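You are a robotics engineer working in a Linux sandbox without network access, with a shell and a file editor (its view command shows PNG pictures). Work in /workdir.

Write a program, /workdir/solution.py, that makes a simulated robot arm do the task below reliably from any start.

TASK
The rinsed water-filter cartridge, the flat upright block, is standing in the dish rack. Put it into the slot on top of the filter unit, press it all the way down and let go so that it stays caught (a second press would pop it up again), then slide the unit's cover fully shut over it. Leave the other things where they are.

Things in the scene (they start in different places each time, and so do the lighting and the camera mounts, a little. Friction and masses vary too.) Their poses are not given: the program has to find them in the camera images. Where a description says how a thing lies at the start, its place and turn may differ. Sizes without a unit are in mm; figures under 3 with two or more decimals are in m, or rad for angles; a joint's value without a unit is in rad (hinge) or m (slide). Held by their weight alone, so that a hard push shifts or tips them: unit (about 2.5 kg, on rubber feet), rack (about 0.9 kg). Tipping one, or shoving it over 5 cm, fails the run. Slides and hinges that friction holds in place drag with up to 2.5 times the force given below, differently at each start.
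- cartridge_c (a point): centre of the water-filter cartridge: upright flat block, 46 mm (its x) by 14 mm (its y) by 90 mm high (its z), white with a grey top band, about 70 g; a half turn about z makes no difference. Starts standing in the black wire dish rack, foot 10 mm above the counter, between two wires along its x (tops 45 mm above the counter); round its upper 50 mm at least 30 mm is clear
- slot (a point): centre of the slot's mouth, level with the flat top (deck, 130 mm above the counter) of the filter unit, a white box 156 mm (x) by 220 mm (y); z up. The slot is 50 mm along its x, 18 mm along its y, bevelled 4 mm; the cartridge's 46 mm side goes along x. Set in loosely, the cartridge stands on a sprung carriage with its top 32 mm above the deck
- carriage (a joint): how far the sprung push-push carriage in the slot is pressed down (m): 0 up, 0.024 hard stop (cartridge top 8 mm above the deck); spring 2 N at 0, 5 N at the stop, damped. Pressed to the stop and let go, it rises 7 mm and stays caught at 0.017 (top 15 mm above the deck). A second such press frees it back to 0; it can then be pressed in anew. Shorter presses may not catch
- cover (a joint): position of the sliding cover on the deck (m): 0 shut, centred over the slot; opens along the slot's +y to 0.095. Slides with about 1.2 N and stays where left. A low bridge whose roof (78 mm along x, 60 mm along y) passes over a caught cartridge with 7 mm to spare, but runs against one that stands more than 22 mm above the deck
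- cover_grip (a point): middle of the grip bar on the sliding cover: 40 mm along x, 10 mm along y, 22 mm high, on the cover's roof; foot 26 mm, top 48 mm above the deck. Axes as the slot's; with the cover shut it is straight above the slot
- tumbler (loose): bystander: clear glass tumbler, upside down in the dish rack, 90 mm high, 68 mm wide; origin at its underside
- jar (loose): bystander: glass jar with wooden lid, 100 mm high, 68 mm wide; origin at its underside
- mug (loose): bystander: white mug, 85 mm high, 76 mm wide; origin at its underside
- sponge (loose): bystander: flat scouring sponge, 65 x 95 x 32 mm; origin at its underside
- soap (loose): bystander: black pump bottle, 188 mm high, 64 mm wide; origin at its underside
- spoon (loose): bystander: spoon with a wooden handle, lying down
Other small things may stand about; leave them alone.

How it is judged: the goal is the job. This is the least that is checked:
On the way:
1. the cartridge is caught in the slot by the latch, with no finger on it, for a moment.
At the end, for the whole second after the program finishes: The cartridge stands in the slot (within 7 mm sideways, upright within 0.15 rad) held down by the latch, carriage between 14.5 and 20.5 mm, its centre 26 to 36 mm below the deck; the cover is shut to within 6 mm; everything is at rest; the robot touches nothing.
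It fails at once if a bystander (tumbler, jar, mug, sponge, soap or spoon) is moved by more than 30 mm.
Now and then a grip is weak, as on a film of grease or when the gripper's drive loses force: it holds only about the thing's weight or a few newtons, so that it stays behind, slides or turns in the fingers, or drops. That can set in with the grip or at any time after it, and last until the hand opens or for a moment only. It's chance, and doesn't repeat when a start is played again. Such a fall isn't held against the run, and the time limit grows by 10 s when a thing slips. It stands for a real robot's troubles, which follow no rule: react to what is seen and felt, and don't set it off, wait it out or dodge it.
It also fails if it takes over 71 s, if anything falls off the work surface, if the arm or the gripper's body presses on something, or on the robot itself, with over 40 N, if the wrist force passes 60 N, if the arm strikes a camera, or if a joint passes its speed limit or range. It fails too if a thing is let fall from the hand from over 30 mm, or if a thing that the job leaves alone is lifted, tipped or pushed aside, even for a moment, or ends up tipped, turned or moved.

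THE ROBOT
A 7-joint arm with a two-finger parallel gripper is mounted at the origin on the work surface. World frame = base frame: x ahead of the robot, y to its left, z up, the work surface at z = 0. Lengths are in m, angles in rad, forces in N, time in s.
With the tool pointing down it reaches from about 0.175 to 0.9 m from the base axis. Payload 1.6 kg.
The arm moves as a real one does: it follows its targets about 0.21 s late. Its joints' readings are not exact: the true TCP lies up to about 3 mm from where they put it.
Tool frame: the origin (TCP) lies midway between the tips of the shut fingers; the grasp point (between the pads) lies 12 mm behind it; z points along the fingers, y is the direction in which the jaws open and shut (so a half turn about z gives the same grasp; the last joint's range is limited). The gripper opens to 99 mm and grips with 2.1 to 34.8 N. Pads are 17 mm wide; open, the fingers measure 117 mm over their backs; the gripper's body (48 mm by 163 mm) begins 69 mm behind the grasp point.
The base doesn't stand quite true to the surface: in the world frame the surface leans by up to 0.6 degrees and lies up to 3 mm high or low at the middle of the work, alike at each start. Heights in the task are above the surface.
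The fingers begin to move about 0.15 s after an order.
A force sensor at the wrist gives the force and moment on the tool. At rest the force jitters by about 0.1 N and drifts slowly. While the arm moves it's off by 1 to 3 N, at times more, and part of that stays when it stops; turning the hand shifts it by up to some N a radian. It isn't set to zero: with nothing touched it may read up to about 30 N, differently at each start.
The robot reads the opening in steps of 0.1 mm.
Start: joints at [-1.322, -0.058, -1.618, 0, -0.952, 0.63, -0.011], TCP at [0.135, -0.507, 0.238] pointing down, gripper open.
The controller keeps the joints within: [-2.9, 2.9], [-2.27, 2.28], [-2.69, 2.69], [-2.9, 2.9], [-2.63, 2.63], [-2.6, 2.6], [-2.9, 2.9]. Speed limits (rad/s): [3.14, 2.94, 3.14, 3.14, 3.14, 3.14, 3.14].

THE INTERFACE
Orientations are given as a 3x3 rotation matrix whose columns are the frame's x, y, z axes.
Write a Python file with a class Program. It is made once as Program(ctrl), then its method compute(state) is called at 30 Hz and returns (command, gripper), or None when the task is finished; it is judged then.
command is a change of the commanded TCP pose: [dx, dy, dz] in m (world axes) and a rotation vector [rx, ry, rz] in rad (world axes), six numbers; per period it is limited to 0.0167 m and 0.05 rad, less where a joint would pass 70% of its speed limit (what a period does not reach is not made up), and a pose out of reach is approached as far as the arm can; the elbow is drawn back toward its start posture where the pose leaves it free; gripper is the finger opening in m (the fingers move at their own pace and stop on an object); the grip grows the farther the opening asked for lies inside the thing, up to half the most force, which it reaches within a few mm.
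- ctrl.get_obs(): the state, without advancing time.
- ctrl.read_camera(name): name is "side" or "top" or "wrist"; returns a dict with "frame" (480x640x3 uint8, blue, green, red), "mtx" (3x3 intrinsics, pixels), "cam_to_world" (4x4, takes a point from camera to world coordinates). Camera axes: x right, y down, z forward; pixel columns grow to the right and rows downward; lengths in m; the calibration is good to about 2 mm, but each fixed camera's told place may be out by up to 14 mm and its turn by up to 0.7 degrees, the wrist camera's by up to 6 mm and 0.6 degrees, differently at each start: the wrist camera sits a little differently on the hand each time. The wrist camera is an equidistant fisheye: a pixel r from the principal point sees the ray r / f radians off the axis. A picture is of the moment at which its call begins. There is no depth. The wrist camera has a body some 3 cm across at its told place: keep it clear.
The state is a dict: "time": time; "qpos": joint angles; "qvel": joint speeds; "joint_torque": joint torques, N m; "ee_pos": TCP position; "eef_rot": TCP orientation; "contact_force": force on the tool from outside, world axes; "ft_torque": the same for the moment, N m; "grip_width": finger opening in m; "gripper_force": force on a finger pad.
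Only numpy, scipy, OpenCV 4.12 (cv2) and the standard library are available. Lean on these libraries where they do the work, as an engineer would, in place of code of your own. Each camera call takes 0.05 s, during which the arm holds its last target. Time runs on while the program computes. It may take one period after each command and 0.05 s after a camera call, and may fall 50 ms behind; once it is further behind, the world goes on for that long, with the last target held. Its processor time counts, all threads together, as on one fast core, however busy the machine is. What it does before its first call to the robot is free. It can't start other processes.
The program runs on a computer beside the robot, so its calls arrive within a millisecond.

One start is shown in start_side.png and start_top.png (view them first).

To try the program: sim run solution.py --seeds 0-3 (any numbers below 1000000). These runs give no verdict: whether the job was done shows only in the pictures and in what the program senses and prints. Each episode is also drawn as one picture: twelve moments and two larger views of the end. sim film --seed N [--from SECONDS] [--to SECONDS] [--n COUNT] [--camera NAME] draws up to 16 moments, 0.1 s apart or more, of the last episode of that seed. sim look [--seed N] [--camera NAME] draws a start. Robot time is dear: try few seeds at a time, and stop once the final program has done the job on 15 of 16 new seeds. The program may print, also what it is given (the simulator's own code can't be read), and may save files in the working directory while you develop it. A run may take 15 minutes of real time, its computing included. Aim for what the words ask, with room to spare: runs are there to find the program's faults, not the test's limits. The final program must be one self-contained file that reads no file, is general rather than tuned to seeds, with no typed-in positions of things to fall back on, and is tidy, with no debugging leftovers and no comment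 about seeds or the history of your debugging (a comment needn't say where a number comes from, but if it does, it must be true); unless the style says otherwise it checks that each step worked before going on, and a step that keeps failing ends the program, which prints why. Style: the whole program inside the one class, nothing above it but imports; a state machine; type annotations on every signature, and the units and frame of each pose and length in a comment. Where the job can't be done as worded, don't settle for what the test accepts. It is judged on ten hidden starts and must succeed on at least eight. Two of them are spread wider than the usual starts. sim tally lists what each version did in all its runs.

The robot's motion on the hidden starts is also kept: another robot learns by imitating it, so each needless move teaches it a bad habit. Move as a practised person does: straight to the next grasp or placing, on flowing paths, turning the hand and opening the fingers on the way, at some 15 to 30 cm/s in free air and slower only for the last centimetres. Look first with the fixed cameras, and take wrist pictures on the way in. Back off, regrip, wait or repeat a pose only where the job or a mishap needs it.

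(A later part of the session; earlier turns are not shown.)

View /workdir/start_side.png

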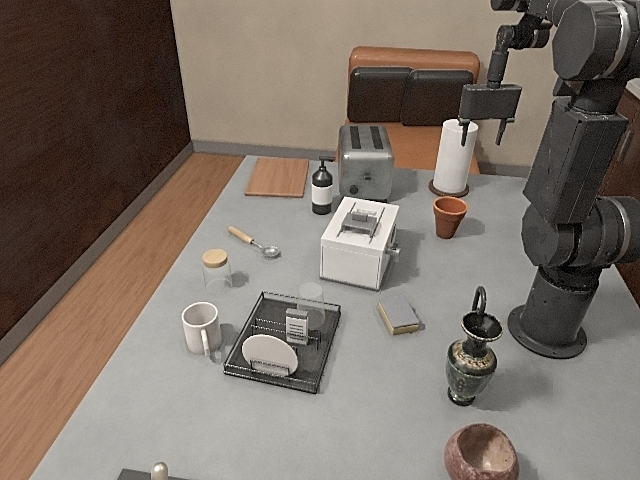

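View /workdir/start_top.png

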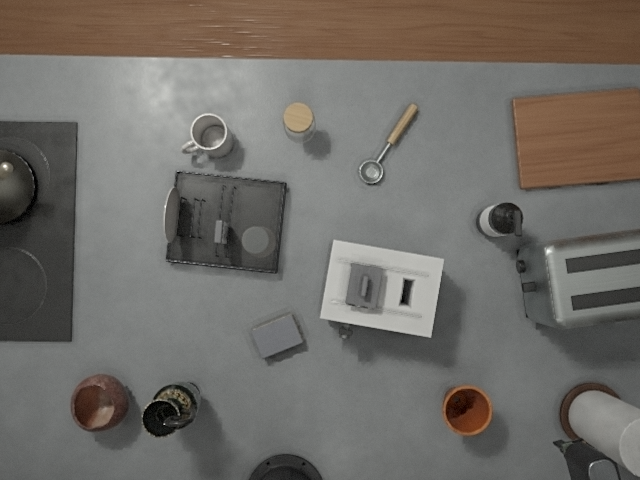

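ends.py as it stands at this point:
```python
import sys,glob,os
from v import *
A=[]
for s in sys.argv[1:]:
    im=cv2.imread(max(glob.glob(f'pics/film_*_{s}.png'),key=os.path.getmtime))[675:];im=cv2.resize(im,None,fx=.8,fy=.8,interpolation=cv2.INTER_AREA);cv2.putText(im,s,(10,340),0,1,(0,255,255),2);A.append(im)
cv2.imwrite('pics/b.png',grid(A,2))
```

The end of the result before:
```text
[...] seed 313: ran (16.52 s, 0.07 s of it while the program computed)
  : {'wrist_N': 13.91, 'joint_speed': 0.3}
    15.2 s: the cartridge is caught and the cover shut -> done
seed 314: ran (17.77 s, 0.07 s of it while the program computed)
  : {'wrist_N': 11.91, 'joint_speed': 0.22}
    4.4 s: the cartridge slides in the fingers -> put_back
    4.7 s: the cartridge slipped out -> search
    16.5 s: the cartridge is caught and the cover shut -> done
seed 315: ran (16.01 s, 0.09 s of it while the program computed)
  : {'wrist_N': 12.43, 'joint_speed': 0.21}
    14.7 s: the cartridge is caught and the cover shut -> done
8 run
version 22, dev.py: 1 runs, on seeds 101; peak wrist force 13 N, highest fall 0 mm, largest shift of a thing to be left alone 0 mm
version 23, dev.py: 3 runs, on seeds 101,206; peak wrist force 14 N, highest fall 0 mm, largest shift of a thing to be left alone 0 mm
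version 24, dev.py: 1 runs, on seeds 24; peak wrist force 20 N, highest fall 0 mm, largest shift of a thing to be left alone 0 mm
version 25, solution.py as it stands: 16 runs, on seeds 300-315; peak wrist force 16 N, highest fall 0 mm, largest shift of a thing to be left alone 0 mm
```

```bash
cd /workdir; md5sum solution.py; python3 ends.py 300 301 302 303 304 305 306 307; cp pics/b.png pics/e1.png; python3 ends.py 308 309 310 311 312 313 314 315; cp pics/b.png pics/e2.png; sim tally | tail -30
```

View /workdir/pics/e1.png

View /workdir/pics/e2.png

```text
18c916852cb415714b85aab58d1bf00a  solution.py
versions 1-13: 57 runs
version 14, dev.py: 2 runs, on seeds 24; peak wrist force 13 N, highest fall 0 mm, largest shift of a thing to be left alone 0 mm
version 15, dev.py: 1 runs, on seeds 24; peak wrist force 34 N, highest fall 1 mm, largest shift of a thing to be left alone 0 mm
version 16, dev.py: 1 runs, on seeds 24; peak wrist force 14 N, highest fall 0 mm, largest shift of a thing to be left alone 43 mm
version 17, dev.py: 1 runs, on seeds 24; peak wrist force 23 N, highest fall 1 mm, largest shift of a thing to be left alone 0 mm
version 18, dev.py: 1 runs, on seeds 24; peak wrist force 16 N, highest fall 0 mm, largest shift of a thing to be left alone 0 mm
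version 19, solution.py: 8 runs, on seeds 100-107; peak wrist force 19 N, highest fall 0 mm, largest shift of a thing to be left alone 0 mm
version 20, dev.py: 1 runs, on seeds 101; peak wrist force 18 N, highest fall 0 mm, largest shift of a thing to be left alone 0 mm
version 21, solution.py: 9 runs, on seeds 101,200-207; peak wrist force 22 N, highest fall 0 mm, largest shift of a thing to be left alone 0 mm
version 22, dev.py: 1 runs, on seeds 101; peak wrist force 13 N, highest fall 0 mm, largest shift of a thing to be left alone 0 mm
version 23, dev.py: 3 runs, on seeds 101,206; peak wrist force 14 N, highest fall 0 mm, largest shift of a thing to be left alone 0 mm
version 24, dev.py: 1 runs, on seeds 24; peak wrist force 20 N, highest fall 0 mm, largest shift of a thing to be left alone 0 mm
version 25, solution.py as it stands: 16 runs, on seeds 300-315; peak wrist force 16 N, highest fall 0 mm, largest shift of a thing to be left alone 0 mm
```

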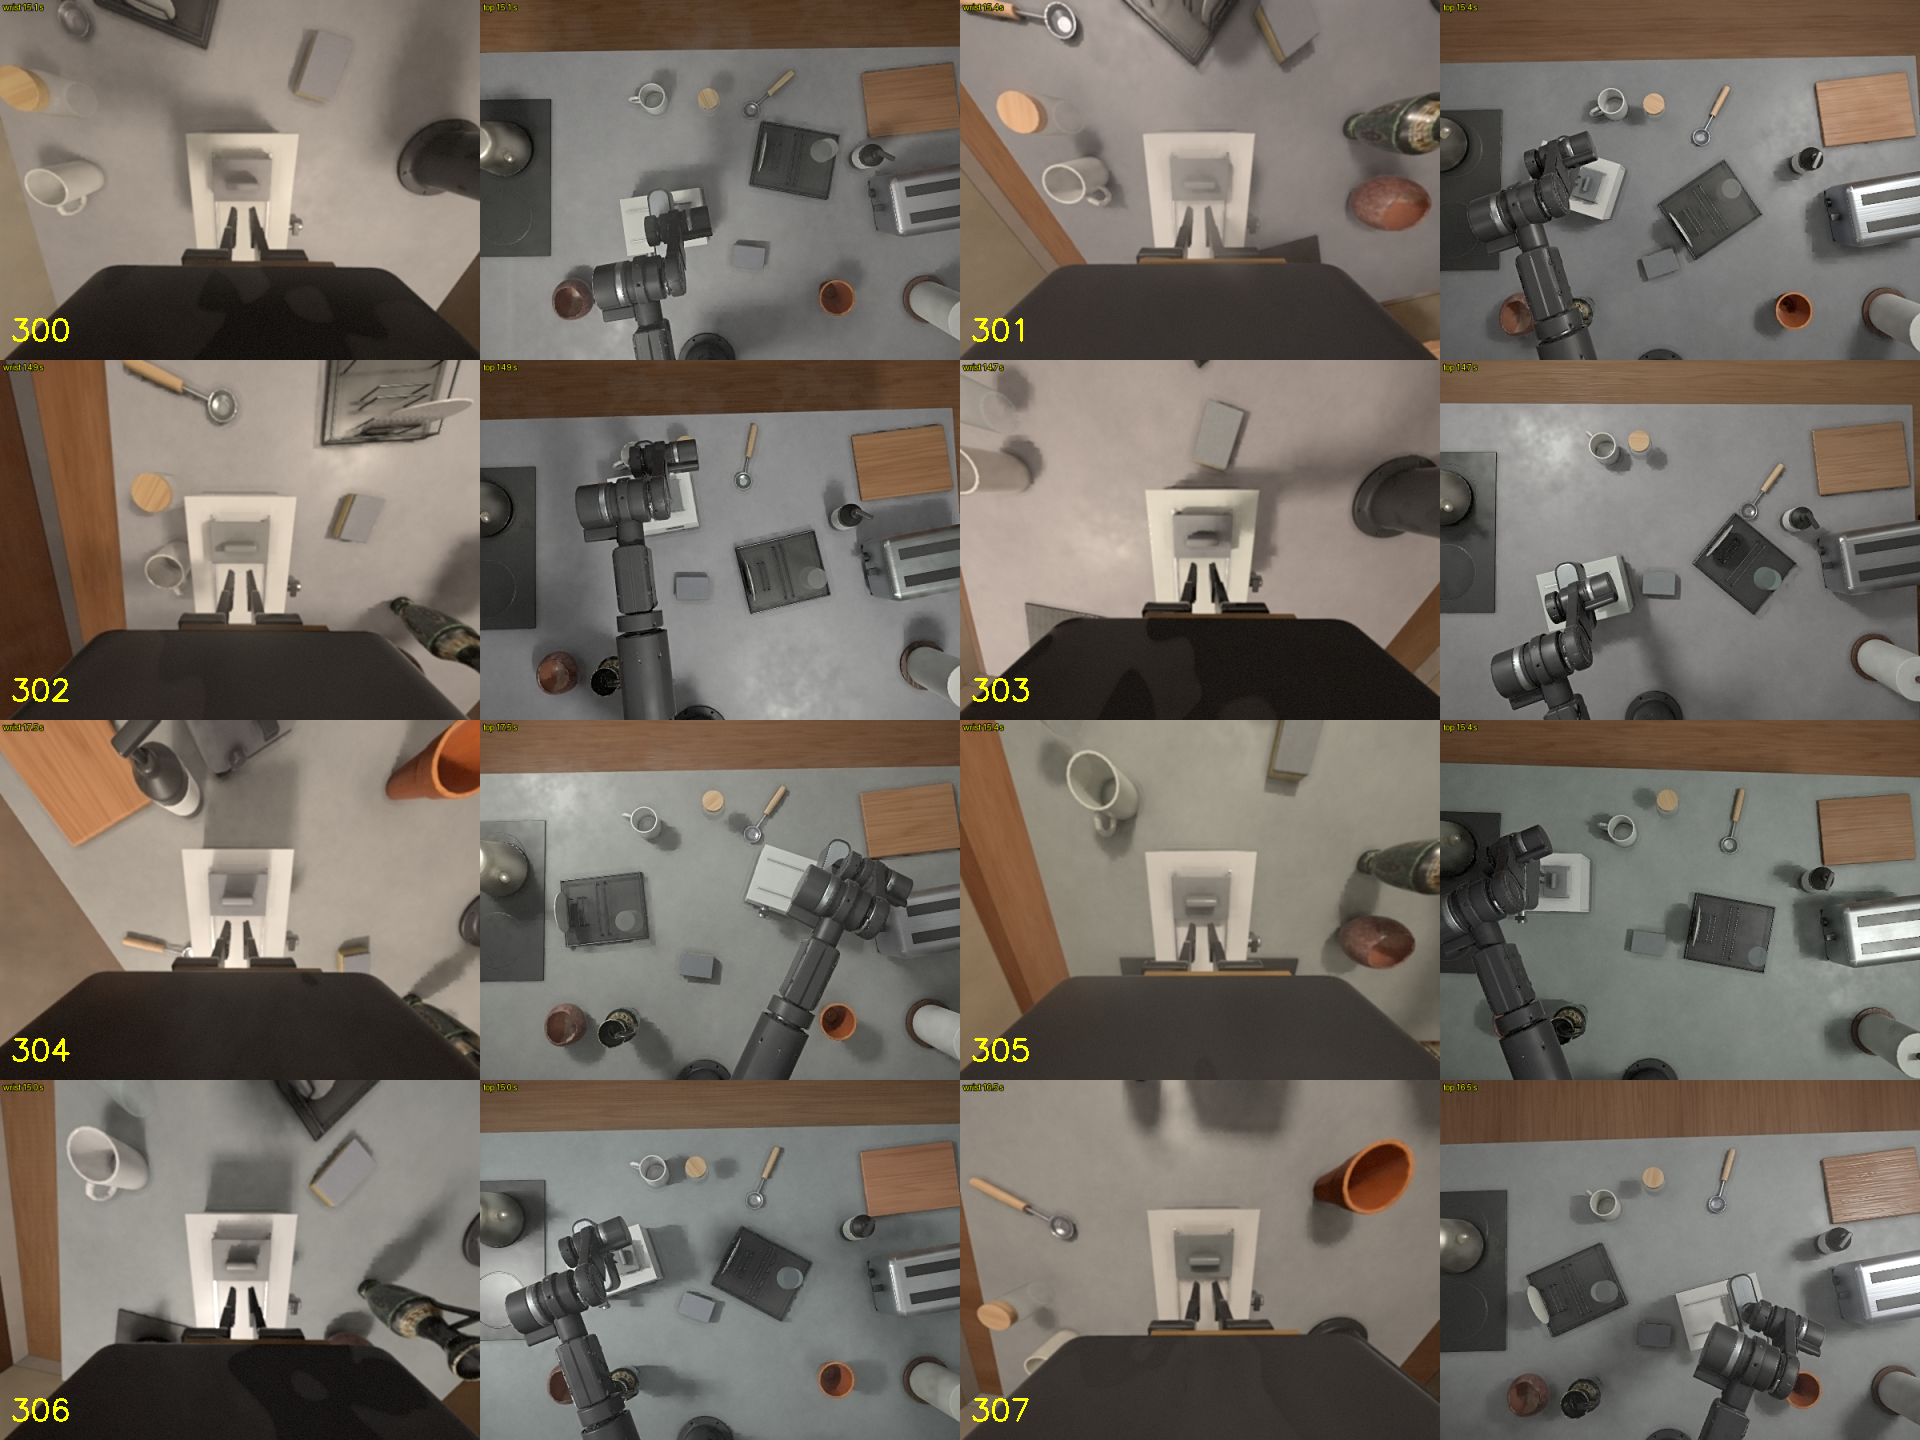

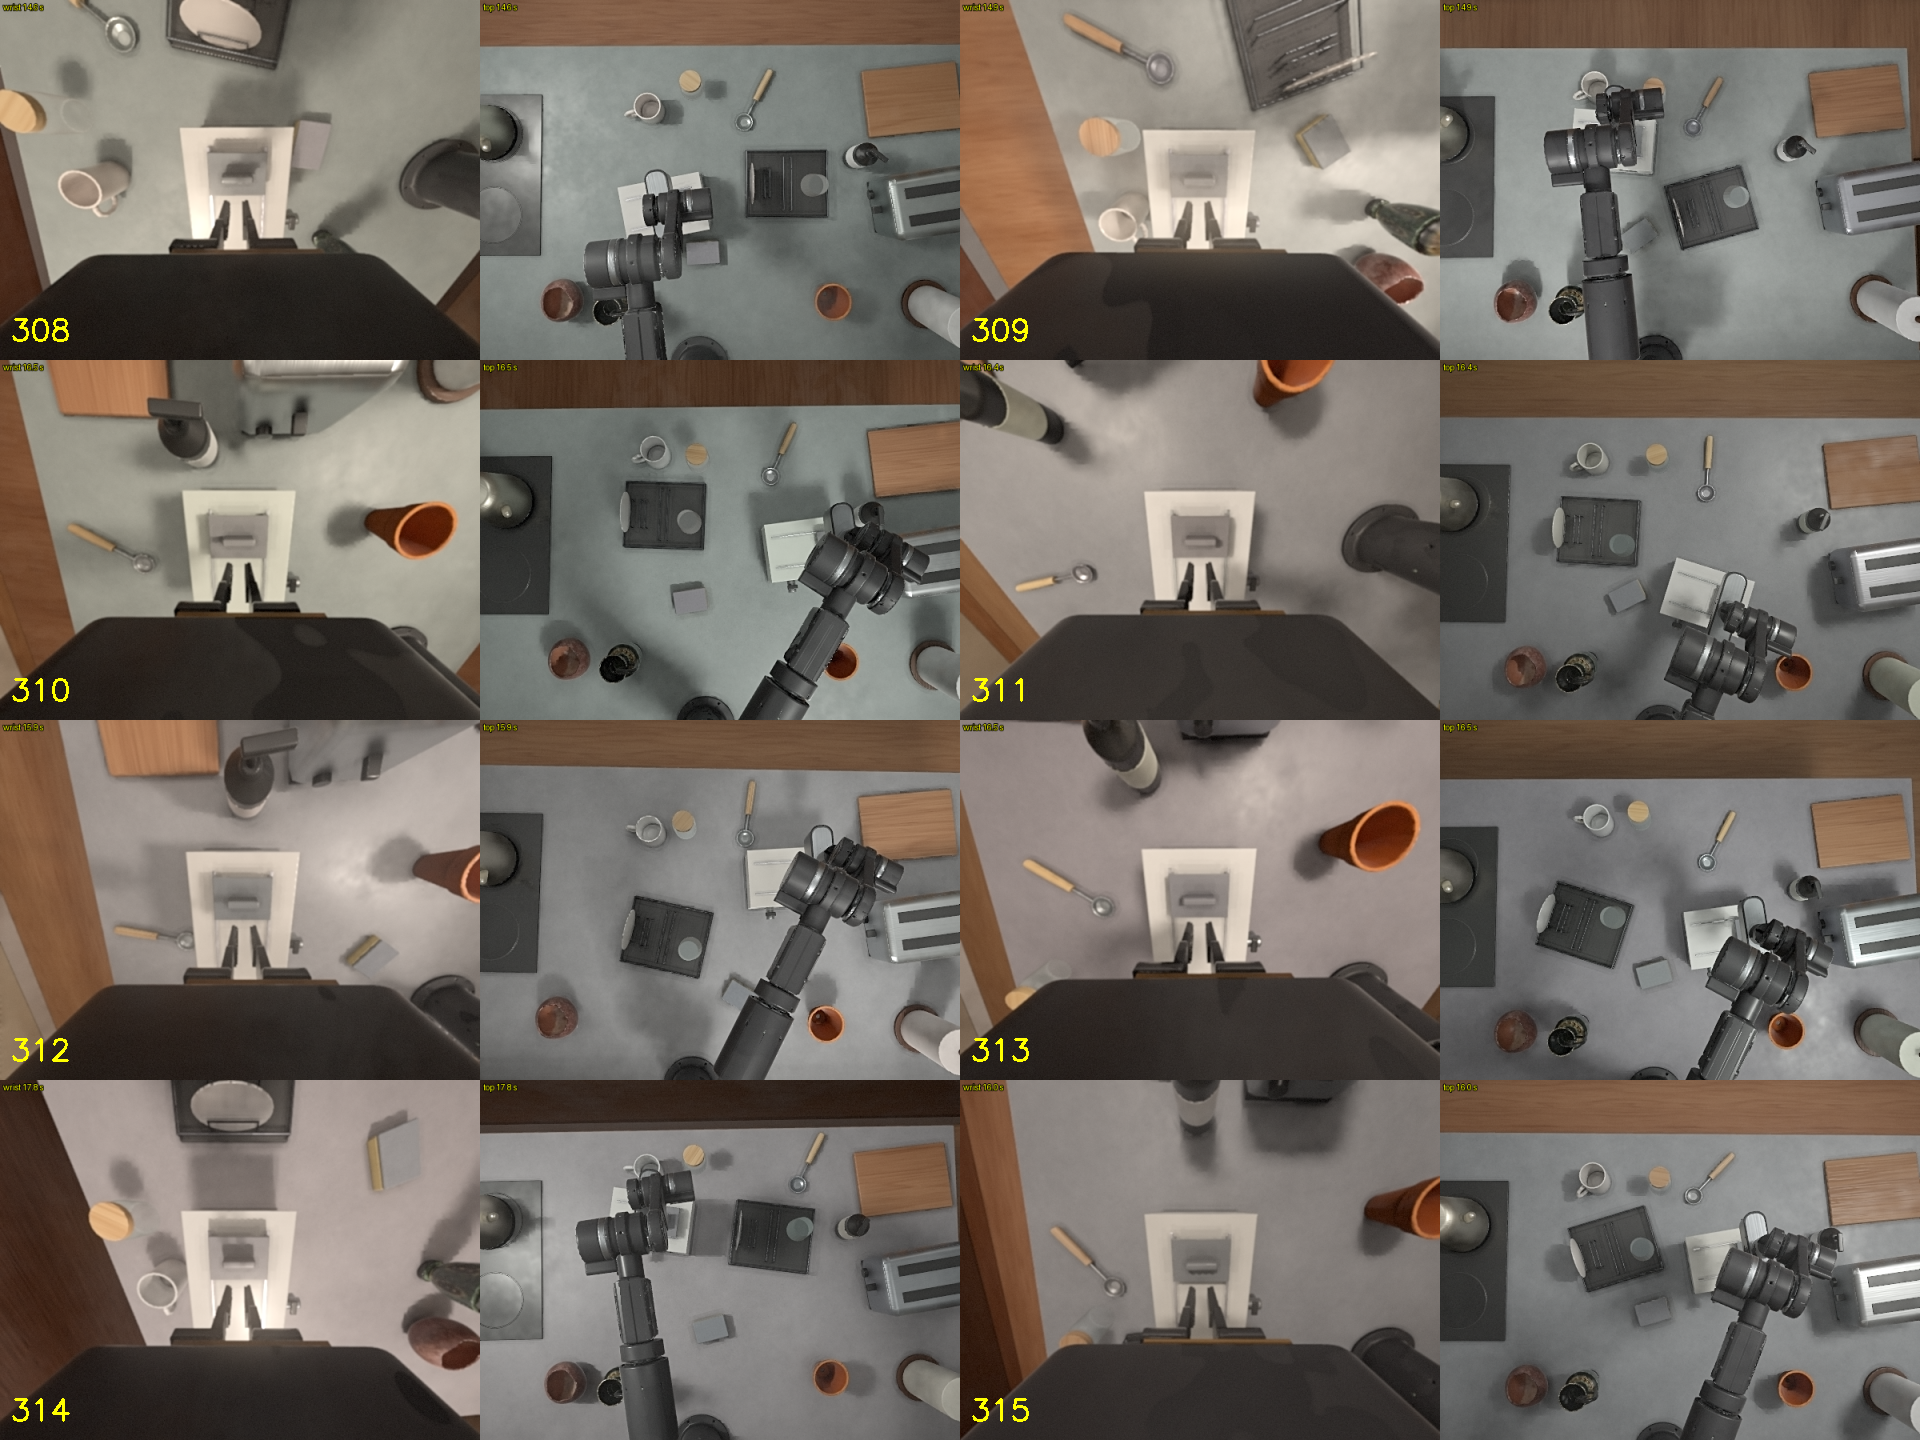

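```bash
cd /workdir; ls -lt | head -30; cat dev.py | tail -70; sim tally --help 2>&1 | head
```

```text
total 1264
drwxr-xr-x 2 agent agent   4096 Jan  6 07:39 pics
-rw-r--r-- 1 agent agent   1206 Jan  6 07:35 a9.py
drwxr-xr-x 2 agent agent   4096 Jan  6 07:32 data
-rw-r--r-- 1 agent agent  67401 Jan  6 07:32 dev.py
-rw-r--r-- 1 agent agent    290 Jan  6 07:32 tilt.py
-rw-r--r-- 1 agent agent  65327 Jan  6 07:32 solution.py
-rw-r--r-- 1 agent agent   1888 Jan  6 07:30 e14.py
-rw-r--r-- 1 agent agent   7630 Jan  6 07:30 e13.py
-rw-r--r-- 1 agent agent  63772 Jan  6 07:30 v_prev.py
-rw-r--r-- 1 agent agent    967 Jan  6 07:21 e12.py
-rw-r--r-- 1 agent agent   3272 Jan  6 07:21 e11.py
-rw-r--r-- 1 agent agent    819 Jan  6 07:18 a8.py
-rw-r--r-- 1 agent agent   2645 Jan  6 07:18 e10.py
-rw-r--r-- 1 agent agent   3760 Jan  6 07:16 e9.py
-rw-r--r-- 1 agent agent    967 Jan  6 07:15 e8.py
-rw-r--r-- 1 agent agent    531 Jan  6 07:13 a2.py
-rw-r--r-- 1 agent agent    233 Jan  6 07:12 slide.py
-rw-r--r-- 1 agent agent    386 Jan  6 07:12 latch.py
-rw-r--r-- 1 agent agent    241 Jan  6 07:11 e7.py
-rw-r--r-- 1 agent agent   1784 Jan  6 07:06 wrap.py
-rw-r--r-- 1 agent agent    713 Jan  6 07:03 a7.py
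-rw-r--r-- 1 agent agent   4426 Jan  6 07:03 e6.py
-rw-r--r-- 1 agent agent   8257 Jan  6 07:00 e5.py
-rw-r--r-- 1 agent agent    306 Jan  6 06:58 ends.py
-rw-r--r-- 1 agent agent    313 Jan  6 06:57 drop.py
-rw-r--r-- 1 agent agent   1057 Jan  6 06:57 a6.py
-rw-r--r-- 1 agent agent    824 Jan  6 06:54 e4.py
-rw-r--r-- 1 agent agent    653 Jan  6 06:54 a5.py
-rw-r--r-- 1 agent agent   1542 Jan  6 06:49 e3.py

    @staticmethod
    def _at_height(point: np.ndarray, height: float) -> np.ndarray:
        """The point (m, world) moved to a height (m, world z)."""
        return np.array([point[0], point[1], height])

    @staticmethod
    def _split(vector: np.ndarray) -> tuple[np.ndarray, float]:
        """A vector's direction and size."""
        size = float(np.linalg.norm(vector))
        return vector / max(size, 1e-9), size

    @staticmethod
    def _limit(vector: np.ndarray, size: float) -> np.ndarray:
        return vector * min(1.0, size / max(np.linalg.norm(vector), 1e-9))

    @staticmethod
    def _span(radius: float, step: float) -> np.ndarray:
        return np.arange(-round(radius / step), round(radius / step) + 1) * step

    @staticmethod
    def _grid(*axes: ArrayLike) -> np.ndarray:
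        return np.stack(np.meshgrid(*axes, indexing="ij"), -1).reshape(-1, len(axes))

import pickle
Base=Program
class Program(Base):
    def __init__(s,c):
        outer=s
        class C:
            def get_obs(_): return c.get_obs()
            def read_camera(_,n):
                r=c.read_camera(n); outer.pics.append(dict(name=n,shot=r,obs=outer._obs,state=outer.name,fits=[])); return r
        s.c=c;s.pics=[];s.log=[];s.name=''
        super().__init__(C())
        def w(n,f):
            def g():
                s.name=n;s.t0=s._obs['time'];s.seq.append(f"{n}@{s.t0:.1f}");return f()
            return g
        s.seq=[];s._states={n:w(n,f) for n,f in s._states.items()}
    def _fit(s,v,e,p,sp):
        r=super()._fit(v,e,p,sp); s.pics[-1]['fits'].append((e,r[0],r[1],v['pose'])); return r
    def _top_in_slot(s,v):
        r=super()._top_in_slot(v);s.seq.append(f"[top {r[0]} {r[1]:.2f}]");return r
    def _cover_seen(s,v):
        r=super()._cover_seen(v);s.seq.append(f"[cover felt {s._cover*1e3:.1f} seen {r*1e3:.1f}]");return r
    def _recoil(s):
        if s.name=='press': s.seq.append(f"[stop {s._in_slot_frame()[2]*1e3:.1f}]")
        return super()._recoil()
    def inject(s,r): return r
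    def compute(s,st):
        try: r=super().compute(st)
        except Exception:
            import traceback;print(traceback.format_exc());r=None
        s.log.append(dict(st,state=s.name,target=s._target.copy(),opening=s._opening,slot=s._slot,held=s._held,cart=s._cartridge))
        if r is None or st['time']>69:
            key=int(abs(s.pics[0]['shot']['cam_to_world'][0,3])*1e9)%1000000
            pickle.dump(dict(pics=s.pics[:2]+s.pics[2:][-60:],log=s.log,mount=s._mount,end={n:s.c.read_camera(n) for n in('top','side','wrist')}),open(f'data/r_{key}.pkl','wb'));print(*s.seq,'key',key)
            return None
        return s.inject(r)
W=Program
class Program(W):
    n=0
    def _carry(s):
        s._righted=s._pose(turn=(0,.15,0))@s._righted
        return (yield from super()._carry())
    def _insert(s):
        s.n+=1
        if s.n==1: s._slot=s._slot@s._pose((0,.005,0))
        return (yield from super()._insert())
usage: sim tally [-h] [program]

positional arguments:
  program

options:
  -h, --help  show this help message and exit
```

```bash
cd /workdir; cat latch.py; echo ---; cat slide.py; echo ---; cat e7.py; echo ---; cat e8.py; echo ---; cat e9.py | head -60; sim tally dev.py | cut -c1-220; ls -lt --time-style=full-iso /tmp/bash_jobs.*/ | head -50
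```

```text
W=Program
class Program(W):
    n=0
    def _press(s):
        s.n+=1
        if s.n>2: return (yield from super()._press())
        yield from s._slot_move([((0,0,.045),.1,0),((0,0,.024),.05,0)]); yield from s._hold(.3)
        return 'check_latch'
    def _top_in_slot(s,v):
        r=super()._top_in_slot(v)
        return (s.TOP_CAUGHT,1) if s.n==2 and s.name=='check_latch' else r
---
W=Program
class Program(W):
    done=False
    def inject(s,r):
        if s.name=='carry' and not s.done:
            d=s._obs['time']-s.t0
            if .1<d<.2: return r[0],.0475
            if d>.2: s.done=True
        return r
---
from ed import Ed
e=Ed()
e.rep('''        yield from self._move_to(hand, 0.08)
''','''        yield from chain(self._move_to(hand, 0.08), self._come_to_rest())
        self._held = np.linalg.inv(self._target) @ self._cartridge
''')
e.save()
---
from ed import Ed
e=Ed()
e.rep('''        seen = self._cover_seen(self._look())  # m, slot y
''','''        view = self._look()
        self._track_slot(view)  # a blocked cover takes the unit along
        seen = self._cover_seen(view)  # m, slot y
''')
e.rep('''        if self._cover > self.ROOF[1] / 2 and self._top_in_slot(self._look())[0]''','''        if self._cover > self.ROOF[1] / 2 and self._top_in_slot(view)[0]''')
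e.rep("return [(above, self.NEAR, 0.002), (down[:3, 3], self.NEAR, 0)], down","""return [(above, self.NEAR, 0.002), (close, self.NEAR, 0.002), (down[:3, 3], 0.03, 0)], down""")
e.rep('''down[2, 3]))  # m, world
''','''down[2, 3]))  # m, world
        close = self._at_height(above, min(above[2], down[2, 3] + self.GRIP_DEPTH))    # m, world
''')
e.rep("TRAVEL_HEIGHT = 0.215        # lowest point of the hand or its load on long moves, m, world z","TRAVEL_HEIGHT = 0.22         # TCP of the empty hand on long moves, m, world z")
e.save()
---
from ed import Ed
e=Ed()
e.rep('''    A state machine: locate -> reach -> grasp -> carry -> insert -> press -> check_latch
    -> shut -> check_cover -> done. Each state is a generator that yields one arm command
    per period and returns the name of the next state.
''','''    A state machine: locate -> reach -> grasp -> carry -> insert -> release -> press ->
    check_latch -> shut -> check_cover -> done. Mishaps lead through unjam, put_back, search
    or lay_down. Each state is a generator that yields one arm command per period and returns
    the name of the next state.
''')
e.rep('''        if self._cover > self.ROOF[1] / 2 and self._top_in_slot(view)[0] != self.TOP_CAUGHT:''','''        if abs(seen - (self.ROOF[1] + self.CARTRIDGE[1]) / 2) < 0.008:''')
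e.rep('''        if not self._gripping() or self._obs["ee_pos"][2] > down[2, 3] + self.GRIP_DEPTH:
            return self._report("the cartridge did not get back to its place", "search")
''','''        if not self._gripping():
            return self._report("the cartridge slipped out", "search")
        if self._obs["ee_pos"][2] > down[2, 3] + self.GRIP_DEPTH:
            return self._report("the cartridge does not go back to its place", "carry")
''')
e.meth('_locate','''
    def _locate(self) -> State:
        """Finds the unit and the cartridge in the top camera."""
        view = self._view(self._ctrl.read_camera("top"), False)
        for thing, find in (("unit", self._find_unit), ("cartridge", self._find_in_rack)):
            if not find(view):
                yield from self._hold(0.1)
                return self._report(f"cannot see the {thing}", "locate")
        return "reach"
''')
e.rep("def _calibrate_wrist(self) -> bool","def _calibrate_wrist(self) -> None")
e.rep("        return match > 0.4\n","")
e.rep("len(self._mounts) < 5 and self._look_due(0.3)","len(self._mounts) < 5 and self._look_due(0.25)")
e.rep('''        costs = [self._effort(self._slot @ hand) + 5 * ((hand @ self._pose(self.CAMERA))[1, 3] < -0.13) for hand in hands]
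        return seats[np.argmin(costs)]''','''        overhangs = (hands @ self._pose(self.CAMERA))[:, 1, 3] < -0.13
        return seats[np.argmin([self._effort(self._slot @ hand) for hand in hands] + 5 * overhangs)]''')
e.rep('''"""The cartridge's handier half turn in the slot; a lowered''','''"""The cartridge's handier half turn (a pose, m, slot frame); a lowered''')
e.rep('''        around = self._apply(self._slot, np.array([[0, -0.1, 0], [-0.15, 0.05, 0], [0, 0.25, 0], [0.13, 0.05, 0]]))
        for place in (hover[:3, 3], self._rack[:3, 3], *around):''','''        for place in (hover[:3, 3], self._rack[:3, 3], *self._apply(self._slot, self.LOOKOUTS)):''')
e.rep("    OVER_BAR, PUSH","    LOOKOUTS = np.array([        # places from which each side of the unit is seen, m, slot frame\n        [0, -0.1, 0], [-0.15, 0.05, 0], [0, 0.25, 0], [0.13, 0.05, 0]])\n    OVER_BAR, PUSH")
e.rep("look like, likewise","look like, m, cartridge frame")
e.rep("        _, y, z = self._in_slot_frame()\n","        _, y, z = self._in_slot_frame()  # m, slot frame\n")
e.rep("        hand = self._along_slot()\n","        hand = self._along_slot()  # TCP pose, m, world\n")
e.rep('        hand = view["hand"]\n','        hand = view["hand"]  # TCP pose, m, world\n')
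e.rep('''            view = self._look()
            sightings = [self._find_near(view, self._cartridge), *self._find_by_stripes(view),
                         *self._find_tipped(view), *self._find_on_edge(view)]''','''            view = self._look()
            sightings = [self._find_near(view, self._cartridge), *self._find_by_stripes(view),
                         *self._find_tipped(view), *self._find_on_edge(view)]  # scored poses, m, world''')
e.save()
versions 1-13: 57 runs
version 14, dev.py: 2 runs, on seeds 24; peak wrist force 13 N, highest fall 0 mm, largest shift of a thing to be left alone 0 mm
version 15, dev.py: 1 runs, on seeds 24; peak wrist force 34 N, highest fall 1 mm, largest shift of a thing to be left alone 0 mm
version 16, dev.py: 1 runs, on seeds 24; peak wrist force 14 N, highest fall 0 mm, largest shift of a thing to be left alone 43 mm
version 17, dev.py: 1 runs, on seeds 24; peak wrist force 23 N, highest fall 1 mm, largest shift of a thing to be left alone 0 mm
version 18, dev.py: 1 runs, on seeds 24; peak wrist force 16 N, highest fall 0 mm, largest shift of a thing to be left alone 0 mm
version 19, solution.py: 8 runs, on seeds 100-107; peak wrist force 19 N, highest fall 0 mm, largest shift of a thing to be left alone 0 mm
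version 20, dev.py: 1 runs, on seeds 101; peak wrist force 18 N, highest fall 0 mm, largest shift of a thing to be left alone 0 mm
version 21, solution.py: 9 runs, on seeds 101,200-207; peak wrist force 22 N, highest fall 0 mm, largest shift of a thing to be left alone 0 mm
version 22, dev.py: 1 runs, on seeds 101; peak wrist force 13 N, highest fall 0 mm, largest shift of a thing to be left alone 0 mm
version 23, dev.py: 3 runs, on seeds 101,206; peak wrist force 14 N, highest fall 0 mm, largest shift of a thing to be left alone 0 mm
version 24, dev.py as it stands: 1 runs, on seeds 24; peak wrist force 20 N, highest fall 0 mm, largest shift of a thing to be left alone 0 mm
version 25, solution.py: 16 runs, on seeds 300-315; peak wrist force 16 N, highest fall 0 mm, largest shift of a thing to be left alone 0 mm
total 4
drwx------ 2 agent agent 4096 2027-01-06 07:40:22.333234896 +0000 df43e11e3f60
```

```bash
cd /workdir; ls -l --time-style=full-iso pics data | grep -E "07:(0[5-9]|1)" | head -20; cat drop.py; cat solution.py wrap.py slide.py > dev.py; sim run dev.py --seeds 24; sim tally | tail -2; md5sum solution.py
```

```text
-rw-r--r-- 1 agent agent 35451229 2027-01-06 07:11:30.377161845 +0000 r22.pkl
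-rw-r--r-- 1 agent agent 49624342 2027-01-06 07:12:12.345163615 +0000 r27.pkl
-rw-r--r-- 1 agent agent 67108864 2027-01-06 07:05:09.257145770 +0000 r_323399.pkl
-rw-r--r-- 1 agent agent 2010696 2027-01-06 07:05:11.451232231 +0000 film_53_20.png
-rw-r--r-- 1 agent agent 1932443 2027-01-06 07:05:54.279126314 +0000 film_54_22.png
-rw-r--r-- 1 agent agent 2042635 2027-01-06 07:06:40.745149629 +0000 film_55_27.png
-rw-r--r-- 1 agent agent 1955344 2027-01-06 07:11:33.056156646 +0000 film_56_22.png
-rw-r--r-- 1 agent agent 2043568 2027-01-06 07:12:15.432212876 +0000 film_57_27.png
-rw-r--r-- 1 agent agent 1895665 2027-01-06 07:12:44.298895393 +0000 film_58_24.png
-rw-r--r-- 1 agent agent 1852822 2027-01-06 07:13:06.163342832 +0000 film_59_24.png
-rw-r--r-- 1 agent agent 1895665 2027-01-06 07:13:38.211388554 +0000 film_60_24.png
-rw-r--r-- 1 agent agent 1891130 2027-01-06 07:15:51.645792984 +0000 film_61_24.png
-rw-r--r-- 1 agent agent 1864341 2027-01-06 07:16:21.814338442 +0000 film_62_24.png
-rw-r--r-- 1 agent agent 1841241 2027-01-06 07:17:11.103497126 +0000 film_63_24.png
W=Program
class Program(W):
    td=None
    def inject(s,r):
        t=s._obs['time']
        if s.td is None and s.name=='carry':
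            s.td=t+.5+1.9*np.random.default_rng(int(abs(s.pics[0]['shot']['cam_to_world'][0,3])*1e9)).random()
        if s.td and s.td<t<s.td+.15: return r[0],.062
        return r
seed 24: ran (17.69 s, 0.07 s of it while the program computed)
  peaks (forces smoothed over 0.04 s; joint_speed as a share of its limit): {'wrist_N': 22.95, 'joint_speed': 0.28}
  printed:
    4.1 s: the cartridge slides in the fingers -> put_back
    16.2 s: the cartridge is caught and the cover shut -> done
    locate@0.0 reach@0.0 grasp@3.3 carry@3.7 put_back@4.1 grasp@5.6 carry@5.9 insert@9.3 release@10.6 press@11.2 [stop 8.5] check_latch@12.4 [top 0.015 0.56] shut@13.8 check_cover@15.4 [cover felt 0.1 seen 1.0] key 140820
seed 24 drawn, picture: /workdir/pics/film_103_24.png
1 run
version 25, solution.py as it stands: 16 runs, on seeds 300-315; peak wrist force 16 N, highest fall 0 mm, largest shift of a thing to be left alone 0 mm
version 26, dev.py: 1 runs, on seeds 24; peak wrist force 23 N, highest fall 0 mm, largest shift of a thing to be left alone 0 mm
18c916852cb415714b85aab58d1bf00a  solution.py
```

View /workdir/pics/film_61_24.png

```bash
cd /workdir; ls -l --time-style=full-iso pics | grep -E "film_(5[0-9]|6[0-9])_"; md5sum pics/film_5[89]* pics/film_6[0-4]*; ls pics | grep -c film_
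```

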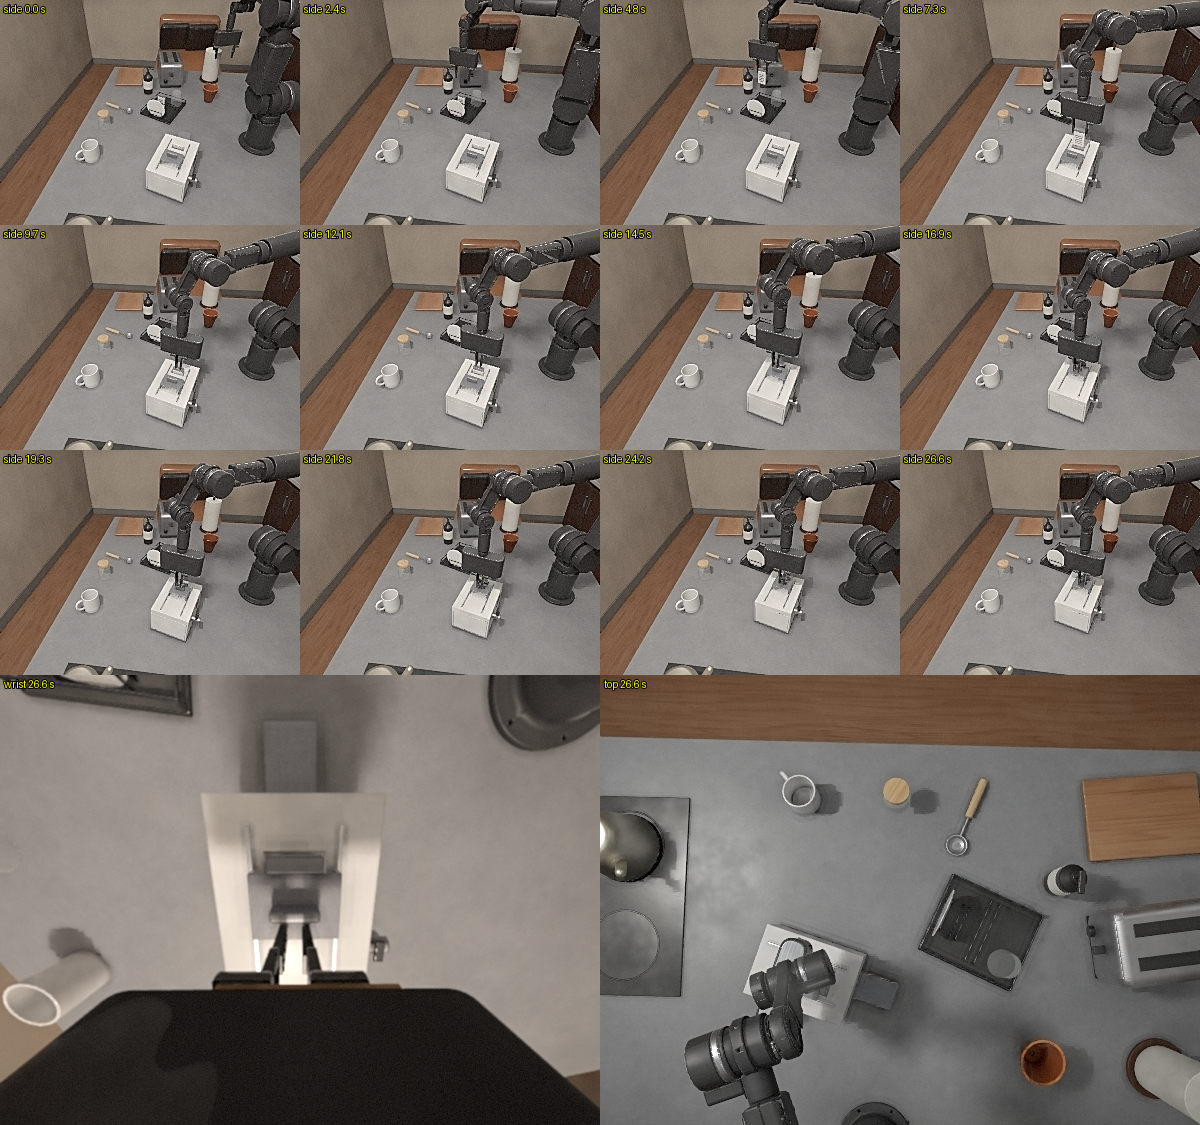

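```text
-rw-r--r-- 1 agent agent 1911748 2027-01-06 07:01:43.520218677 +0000 film_50_22.png
-rw-r--r-- 1 agent agent 1973626 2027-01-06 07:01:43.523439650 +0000 film_50_23.png
-rw-r--r-- 1 agent agent 1972693 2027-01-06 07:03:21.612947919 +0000 film_52_26.png
-rw-r--r-- 1 agent agent 1957337 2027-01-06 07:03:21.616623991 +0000 film_52_27.png
-rw-r--r-- 1 agent agent 2010696 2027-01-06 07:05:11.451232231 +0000 film_53_20.png
-rw-r--r-- 1 agent agent 1932443 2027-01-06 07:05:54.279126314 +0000 film_54_22.png
-rw-r--r-- 1 agent agent 2042635 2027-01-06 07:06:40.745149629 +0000 film_55_27.png
-rw-r--r-- 1 agent agent 1955344 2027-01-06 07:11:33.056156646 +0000 film_56_22.png
-rw-r--r-- 1 agent agent 2043568 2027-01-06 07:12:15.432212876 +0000 film_57_27.png
-rw-r--r-- 1 agent agent 1895665 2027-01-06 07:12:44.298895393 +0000 film_58_24.png
-rw-r--r-- 1 agent agent 1852822 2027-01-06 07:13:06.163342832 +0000 film_59_24.png
-rw-r--r-- 1 agent agent 1895665 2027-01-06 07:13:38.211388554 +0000 film_60_24.png
-rw-r--r-- 1 agent agent 1891130 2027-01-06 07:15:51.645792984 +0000 film_61_24.png
-rw-r--r-- 1 agent agent 1864341 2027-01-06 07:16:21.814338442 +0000 film_62_24.png
-rw-r--r-- 1 agent agent 1841241 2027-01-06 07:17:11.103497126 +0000 film_63_24.png
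69c5e8aefceb8543970c6bf0082f8448  pics/film_58_24.png
73312af86a55880bcb3b89503d760209  pics/film_59_24.png
69c5e8aefceb8543970c6bf0082f8448  pics/film_60_24.png
d54a15983f85a9ecd21f6cce7971b05e  pics/film_61_24.png
34276a535eb1c182d9a1bd73a25cfbbc  pics/film_62_24.png
da0f753c1dc6771d82888c68f5aefbd3  pics/film_63_24.png
87
```

```bash
cd /workdir; cat solution.py wrap.py latch.py > dev.py; sim run dev.py --seeds 24; sim tally | tail -1; md5sum solution.py
```

```text
seed 24: ran (29.07 s, 0.08 s of it while the program computed)
  peaks (forces smoothed over 0.04 s; joint_speed as a share of its limit): {'wrist_N': 15.86, 'joint_speed': 0.28}
  printed:
    10.3 s: the latch did not catch -> press
    14.6 s: the cartridge blocks the cover -> press
    17.1 s: the latch did not catch -> press
    19.8 s: the latch did not catch -> press
    22.4 s: the latch did not catch -> press
    25.0 s: the latch did not catch -> press
    27.6 s: the latch did not catch -> press
    27.6 s: step 'press' keeps failing -> failed
    locate@0.0 reach@0.0 grasp@3.3 carry@3.7 insert@7.1 release@8.4 press@8.9 check_latch@9.8 [top 0.032 0.50] press@10.3 check_latch@11.7 [top 0.032 0.52] shut@12.9 check_cover@13.8 [cover felt 33.0 seen 36.0] press@14.6 [stop 8.1] check_latch@16.5 [top 0.032 0.48] press@17.1 [stop 7.8] check_latch@19.1 [top 0.032 0.54] press@19.8 [stop 7.8] check_latch@21.7 [top 0.032 0.53] press@22.4 [stop 7.8] check_latch@24.4 [top 0.032 0.53] press@25.0 [stop 7.8] check_latch@27.0 [top 0.032 0.53] key 140820
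seed 24 drawn, picture: /workdir/pics/film_104_24.png
1 run
version 27, dev.py: 1 runs, on seeds 24; peak wrist force 16 N, highest fall 0 mm, largest shift of a thing to be left alone 0 mm
18c916852cb415714b85aab58d1bf00a  solution.py
```

```bash
cd /workdir; grep -n "def " solution.py | sed -n 1,200p | grep -nE "latch|press|shut|cover|top_in_slot|track_slot|along_slot|slot_move"; awk '/def _press/,/def _realign/' solution.py | head -130; awk '/def _top_in_slot/,/def _cover_seen/' solution.py; awk '/def _cover_seen/{f=1} f{print; n++} n>25{exit}' solution.py
python3 - <<'E'
import pickle,cv2,numpy as np
d=pickle.load(open('data/r_140820.pkl','rb'))
ims=[]
for p in d['pics']:
    if p['state'] in('check_latch','check_cover'):
        im=cv2.resize(p['shot']['frame'][160:360,220:420],None,fx=2.4,fy=2.4,interpolation=cv2.INTER_CUBIC)
        cv2.putText(im,f"{p['state']} {p['obs']['time']:.1f}",(5,20),0,.7,(0,255,255),2);ims.append(im)
while len(ims)%4: ims.append(ims[0]*0)
cv2.imwrite('pics/b.png',np.vstack([np.hstack(ims[i:i+4]) for i in range(0,len(ims),4)]))
E
```

View /workdir/pics/b.png

```text
14:269:    def _press(self) -> State:
15:287:    def _check_latch(self) -> State:
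16:303:    def _shut(self) -> State:
17:316:    def _check_cover(self) -> State:
31:488:    def _along_slot(self) -> np.ndarray:
50:603:    def _slot_move(self, route: Sequence[tuple[ArrayLike, float, float]]) -> Iterator[np.ndarray]:
57:694:    def _track_slot(self, view: View) -> None:
67:839:    def _top_in_slot(self, view: View) -> tuple[float, float]:
68:850:    def _cover_seen(self, view: View) -> float:
    def _press(self) -> State:
        """Presses on the cartridge's top until the carriage's hard stop is felt."""
        y = min(0.0, self._cover - self.ROOF[1] / 2 - self.FINGER_HALF - 0.003)  # clear of the cover, m, slot y
        route = [((0, y, self.TOP_STOP + 0.003), self.SLOW, 0), ((0, y, self.TOP_STOP - 0.009), self.CREEP, 0)]
        if self._gap_to(self._slot) > 0.006 or self._turn_to(self._along_slot())[1] > 0.08:
            route = [((0, y, self.OVER_BAR), self.FAST, 0.005), ((0, y, self.TOP_LOOSE + 0.008), self.NEAR, 0)] + route
        for command in self._slot_move(route):
            yield command
            height = self._in_slot_frame()[2]  # m, slot z
            if height > self.TOP_LOOSE + 0.004:
                self._tare()
            elif self._load()[2] > self.BLOCKED:
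                yield from self._recoil()
                if abs(height - self.TOP_STOP) < 0.0045:
                    return "check_latch"
                break
        return self._report("the carriage's stop was not felt", "search")

    def _check_latch(self) -> State:
        """Goes over the cover's bar and down behind it, seeing on the way that the cartridge stays down."""
        behind = self._cover + self.BAR[1] / 2 + self.FINGER_HALF + 0.008  # m, slot y
        checked = False
        _, y, z = self._in_slot_frame()  # m, slot frame
        for command in self._slot_move([
                ((0, y, max(z, self.TOP_CAUGHT + 0.002)), self.SLOW, 0),
                ((0, 0, self.OVER_BAR), self.FAST, 0.015), ((0, behind, self.OVER_BAR), self.FAST, 0.008),
                ((0, behind, self.PUSH_HEIGHT), self.NEAR, 0)]):
            yield command
            if not checked and self._in_slot_frame()[2] > self.BAR_HEIGHT:
                checked = True
                if self._top_in_slot(self._look())[0] != self.TOP_CAUGHT:
                    return self._report("the latch did not catch", "press")
        return "shut"

    def _shut(self) -> State:
        """Pushes the bar along until the cover stops."""
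        touch = self.BAR[1] / 2 + self.FINGER_HALF  # the TCP behind the bar's middle, m, slot y
        self._tare()
        for command in self._slot_move([((0, touch + 0.004, self.PUSH_HEIGHT), self.NEAR, 0),
                                        ((0, touch - 0.008, self.PUSH_HEIGHT), self.CREEP, 0)]):
            yield command
            if self._load() @ self._slot[:3, 1] > 6.5:
                break
        self._cover = self._in_slot_frame()[1] - touch
        yield from self._recoil()
        return "check_cover"

    def _check_cover(self) -> State:
        """Takes the hand away, and accepts the cover if it both felt and looks shut."""
        y = self._in_slot_frame()[1] + 0.005  # m, slot y
        yield from self._slot_move([((0, y, self.PUSH_HEIGHT + 0.002), self.NEAR, 0.004),
                                    ((0, y, self.OVER_BAR + 0.02), self.FAST, 0)])
        yield from self._hold(0.3)
        view = self._look()
        self._track_slot(view)  # a blocked cover takes the unit along
        seen = self._cover_seen(view)  # m, slot y
        if abs(self._cover) < 0.004 and abs(seen) < 0.005:
            return self._report("the cartridge is caught and the cover shut", "done")
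        self._cover = max(self._cover, seen)
        if abs(seen - (self.ROOF[1] + self.CARTRIDGE[1]) / 2) < 0.008:
            return self._report("the cartridge blocks the cover", "press")
        behind = self._cover + self.BAR[1] / 2 + self.FINGER_HALF + 0.008  # m, slot y
        yield from self._slot_move([((0, behind, self.OVER_BAR), self.FAST, 0.005),
                                    ((0, behind, self.PUSH_HEIGHT), self.NEAR, 0)])
        return self._report(f"the cover is still {1000 * self._cover:.0f} mm open", "shut")

    def _realign(self) -> State:
    def _top_in_slot(self, view: View) -> tuple[float, float]:
        """Whether a cartridge in the slot looks caught or loose: its top (m, slot z) and that score."""
        scores = {}
        for top in (self.TOP_CAUGHT, self.TOP_LOOSE):
            play = self._span(0.0025, 0.0005)  # m, slot x and y
            poses = self._slot @ self._pose(self._grid(play, play, [top - self.CARTRIDGE[2] / 2]))
            edges = self._cartridge_edges(view, poses[len(poses) // 2], self.BAND)
            scores[top] = float(self._score(view, edges, poses, 1.5).max())
        top = max(scores, key=scores.get)
        return top, scores[top]

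    def _cover_seen(self, view: View) -> float:
    def _cover_seen(self, view: View) -> float:
        """Where the cover stands, m, slot y; shadows look like its edges, so the felt place wins a close call."""
        edges = np.vstack([self._chain(self._loop(self.ROOF, 0, self.ROOF_HEIGHT)[::-1], 0.7),
                           self._chain(self._loop(self.BAR, 0, self.BAR_HEIGHT), 0.5)])
        places = self._grid((-0.001, 0, 0.001), np.arange(-0.003, self.COVER_TRAVEL, 0.0005), [0])  # m, slot frame
        scores = self._score(view, edges, self._slot @ self._pose(places), 1.5)
        return float(places[np.argmax(scores + 0.15 * (np.abs(places[:, 1] - self._cover) < 0.003)), 1])

    @staticmethod
    def _consensus(sightings: list[tuple[np.ndarray, float]]) -> np.ndarray:
        """Of scored poses (m, world), the latest in the best supported group."""
        points = np.array([pose[:3, 3] for pose, _ in sightings])
        support = (np.linalg.norm(points - points[:, None], axis=2) < 0.005) @ np.array([s for _, s in sightings]) ** 2
        return sightings[np.flatnonzero(support > support.max() - 1e-9)[-1]][0]

    # ------------------------------------------------------------------ edge models

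    def _unit_edges(self, view: View, pose: np.ndarray) -> np.ndarray:
        """The edges of the unit and its slot (m, slot frame) that face the camera, at a slot pose (m, world)."""
        eye = (np.linalg.inv(pose) @ view["pose"])[:3, 3]  # m, slot frame
        middle = np.array([0, self.DECK_MIDDLE, -self.WALL / 2])  # m, slot frame
        box = [self._chain(edge[:6].reshape(2, 3), edge[6], 4 if abs(edge[1] - edge[4]) > 0.1 else 2)
               for edge in self._box_edges(eye, middle, np.array([*self.DECK, self.WALL]), 0.3)]
        toward = np.array([np.sign(eye[1]), np.sign(eye[1]), 1])  # turns a loop's first side toward the camera
        mouth = self._loop(self.MOUTH, 0, 0) * toward
        throat = self._loop(self.THROAT, 0, -self.BEVEL) * toward
```

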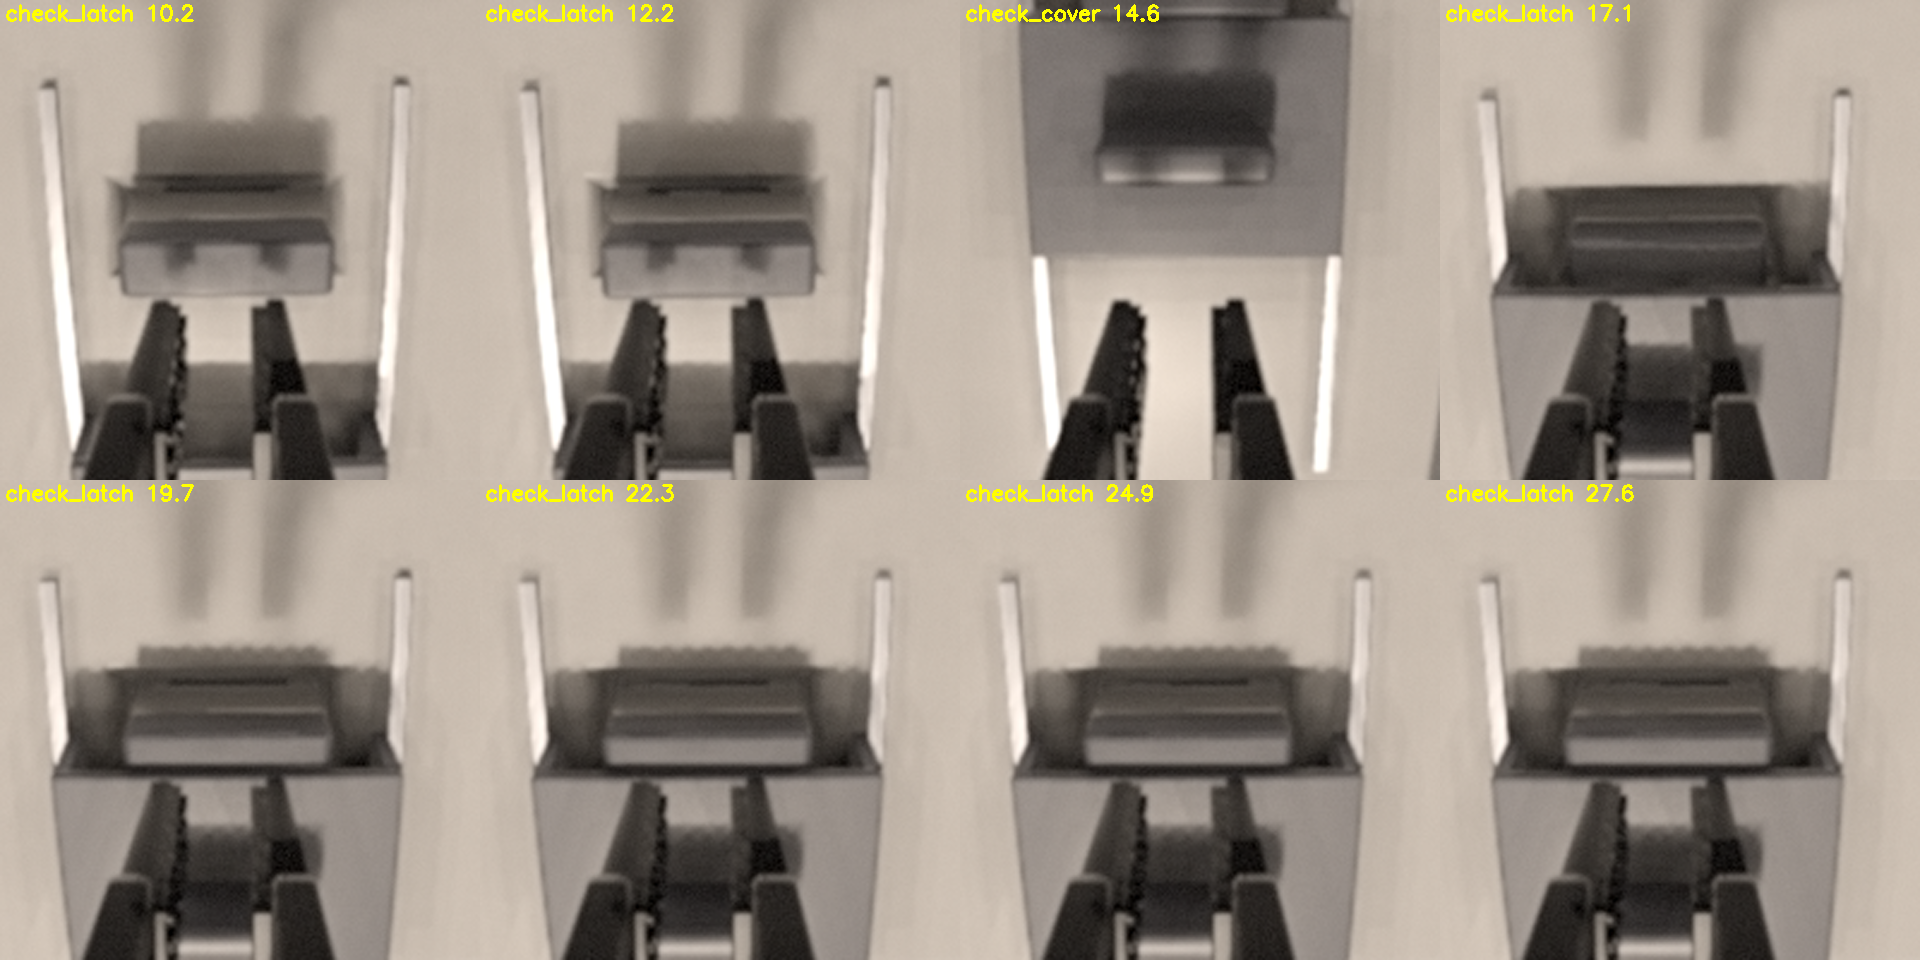

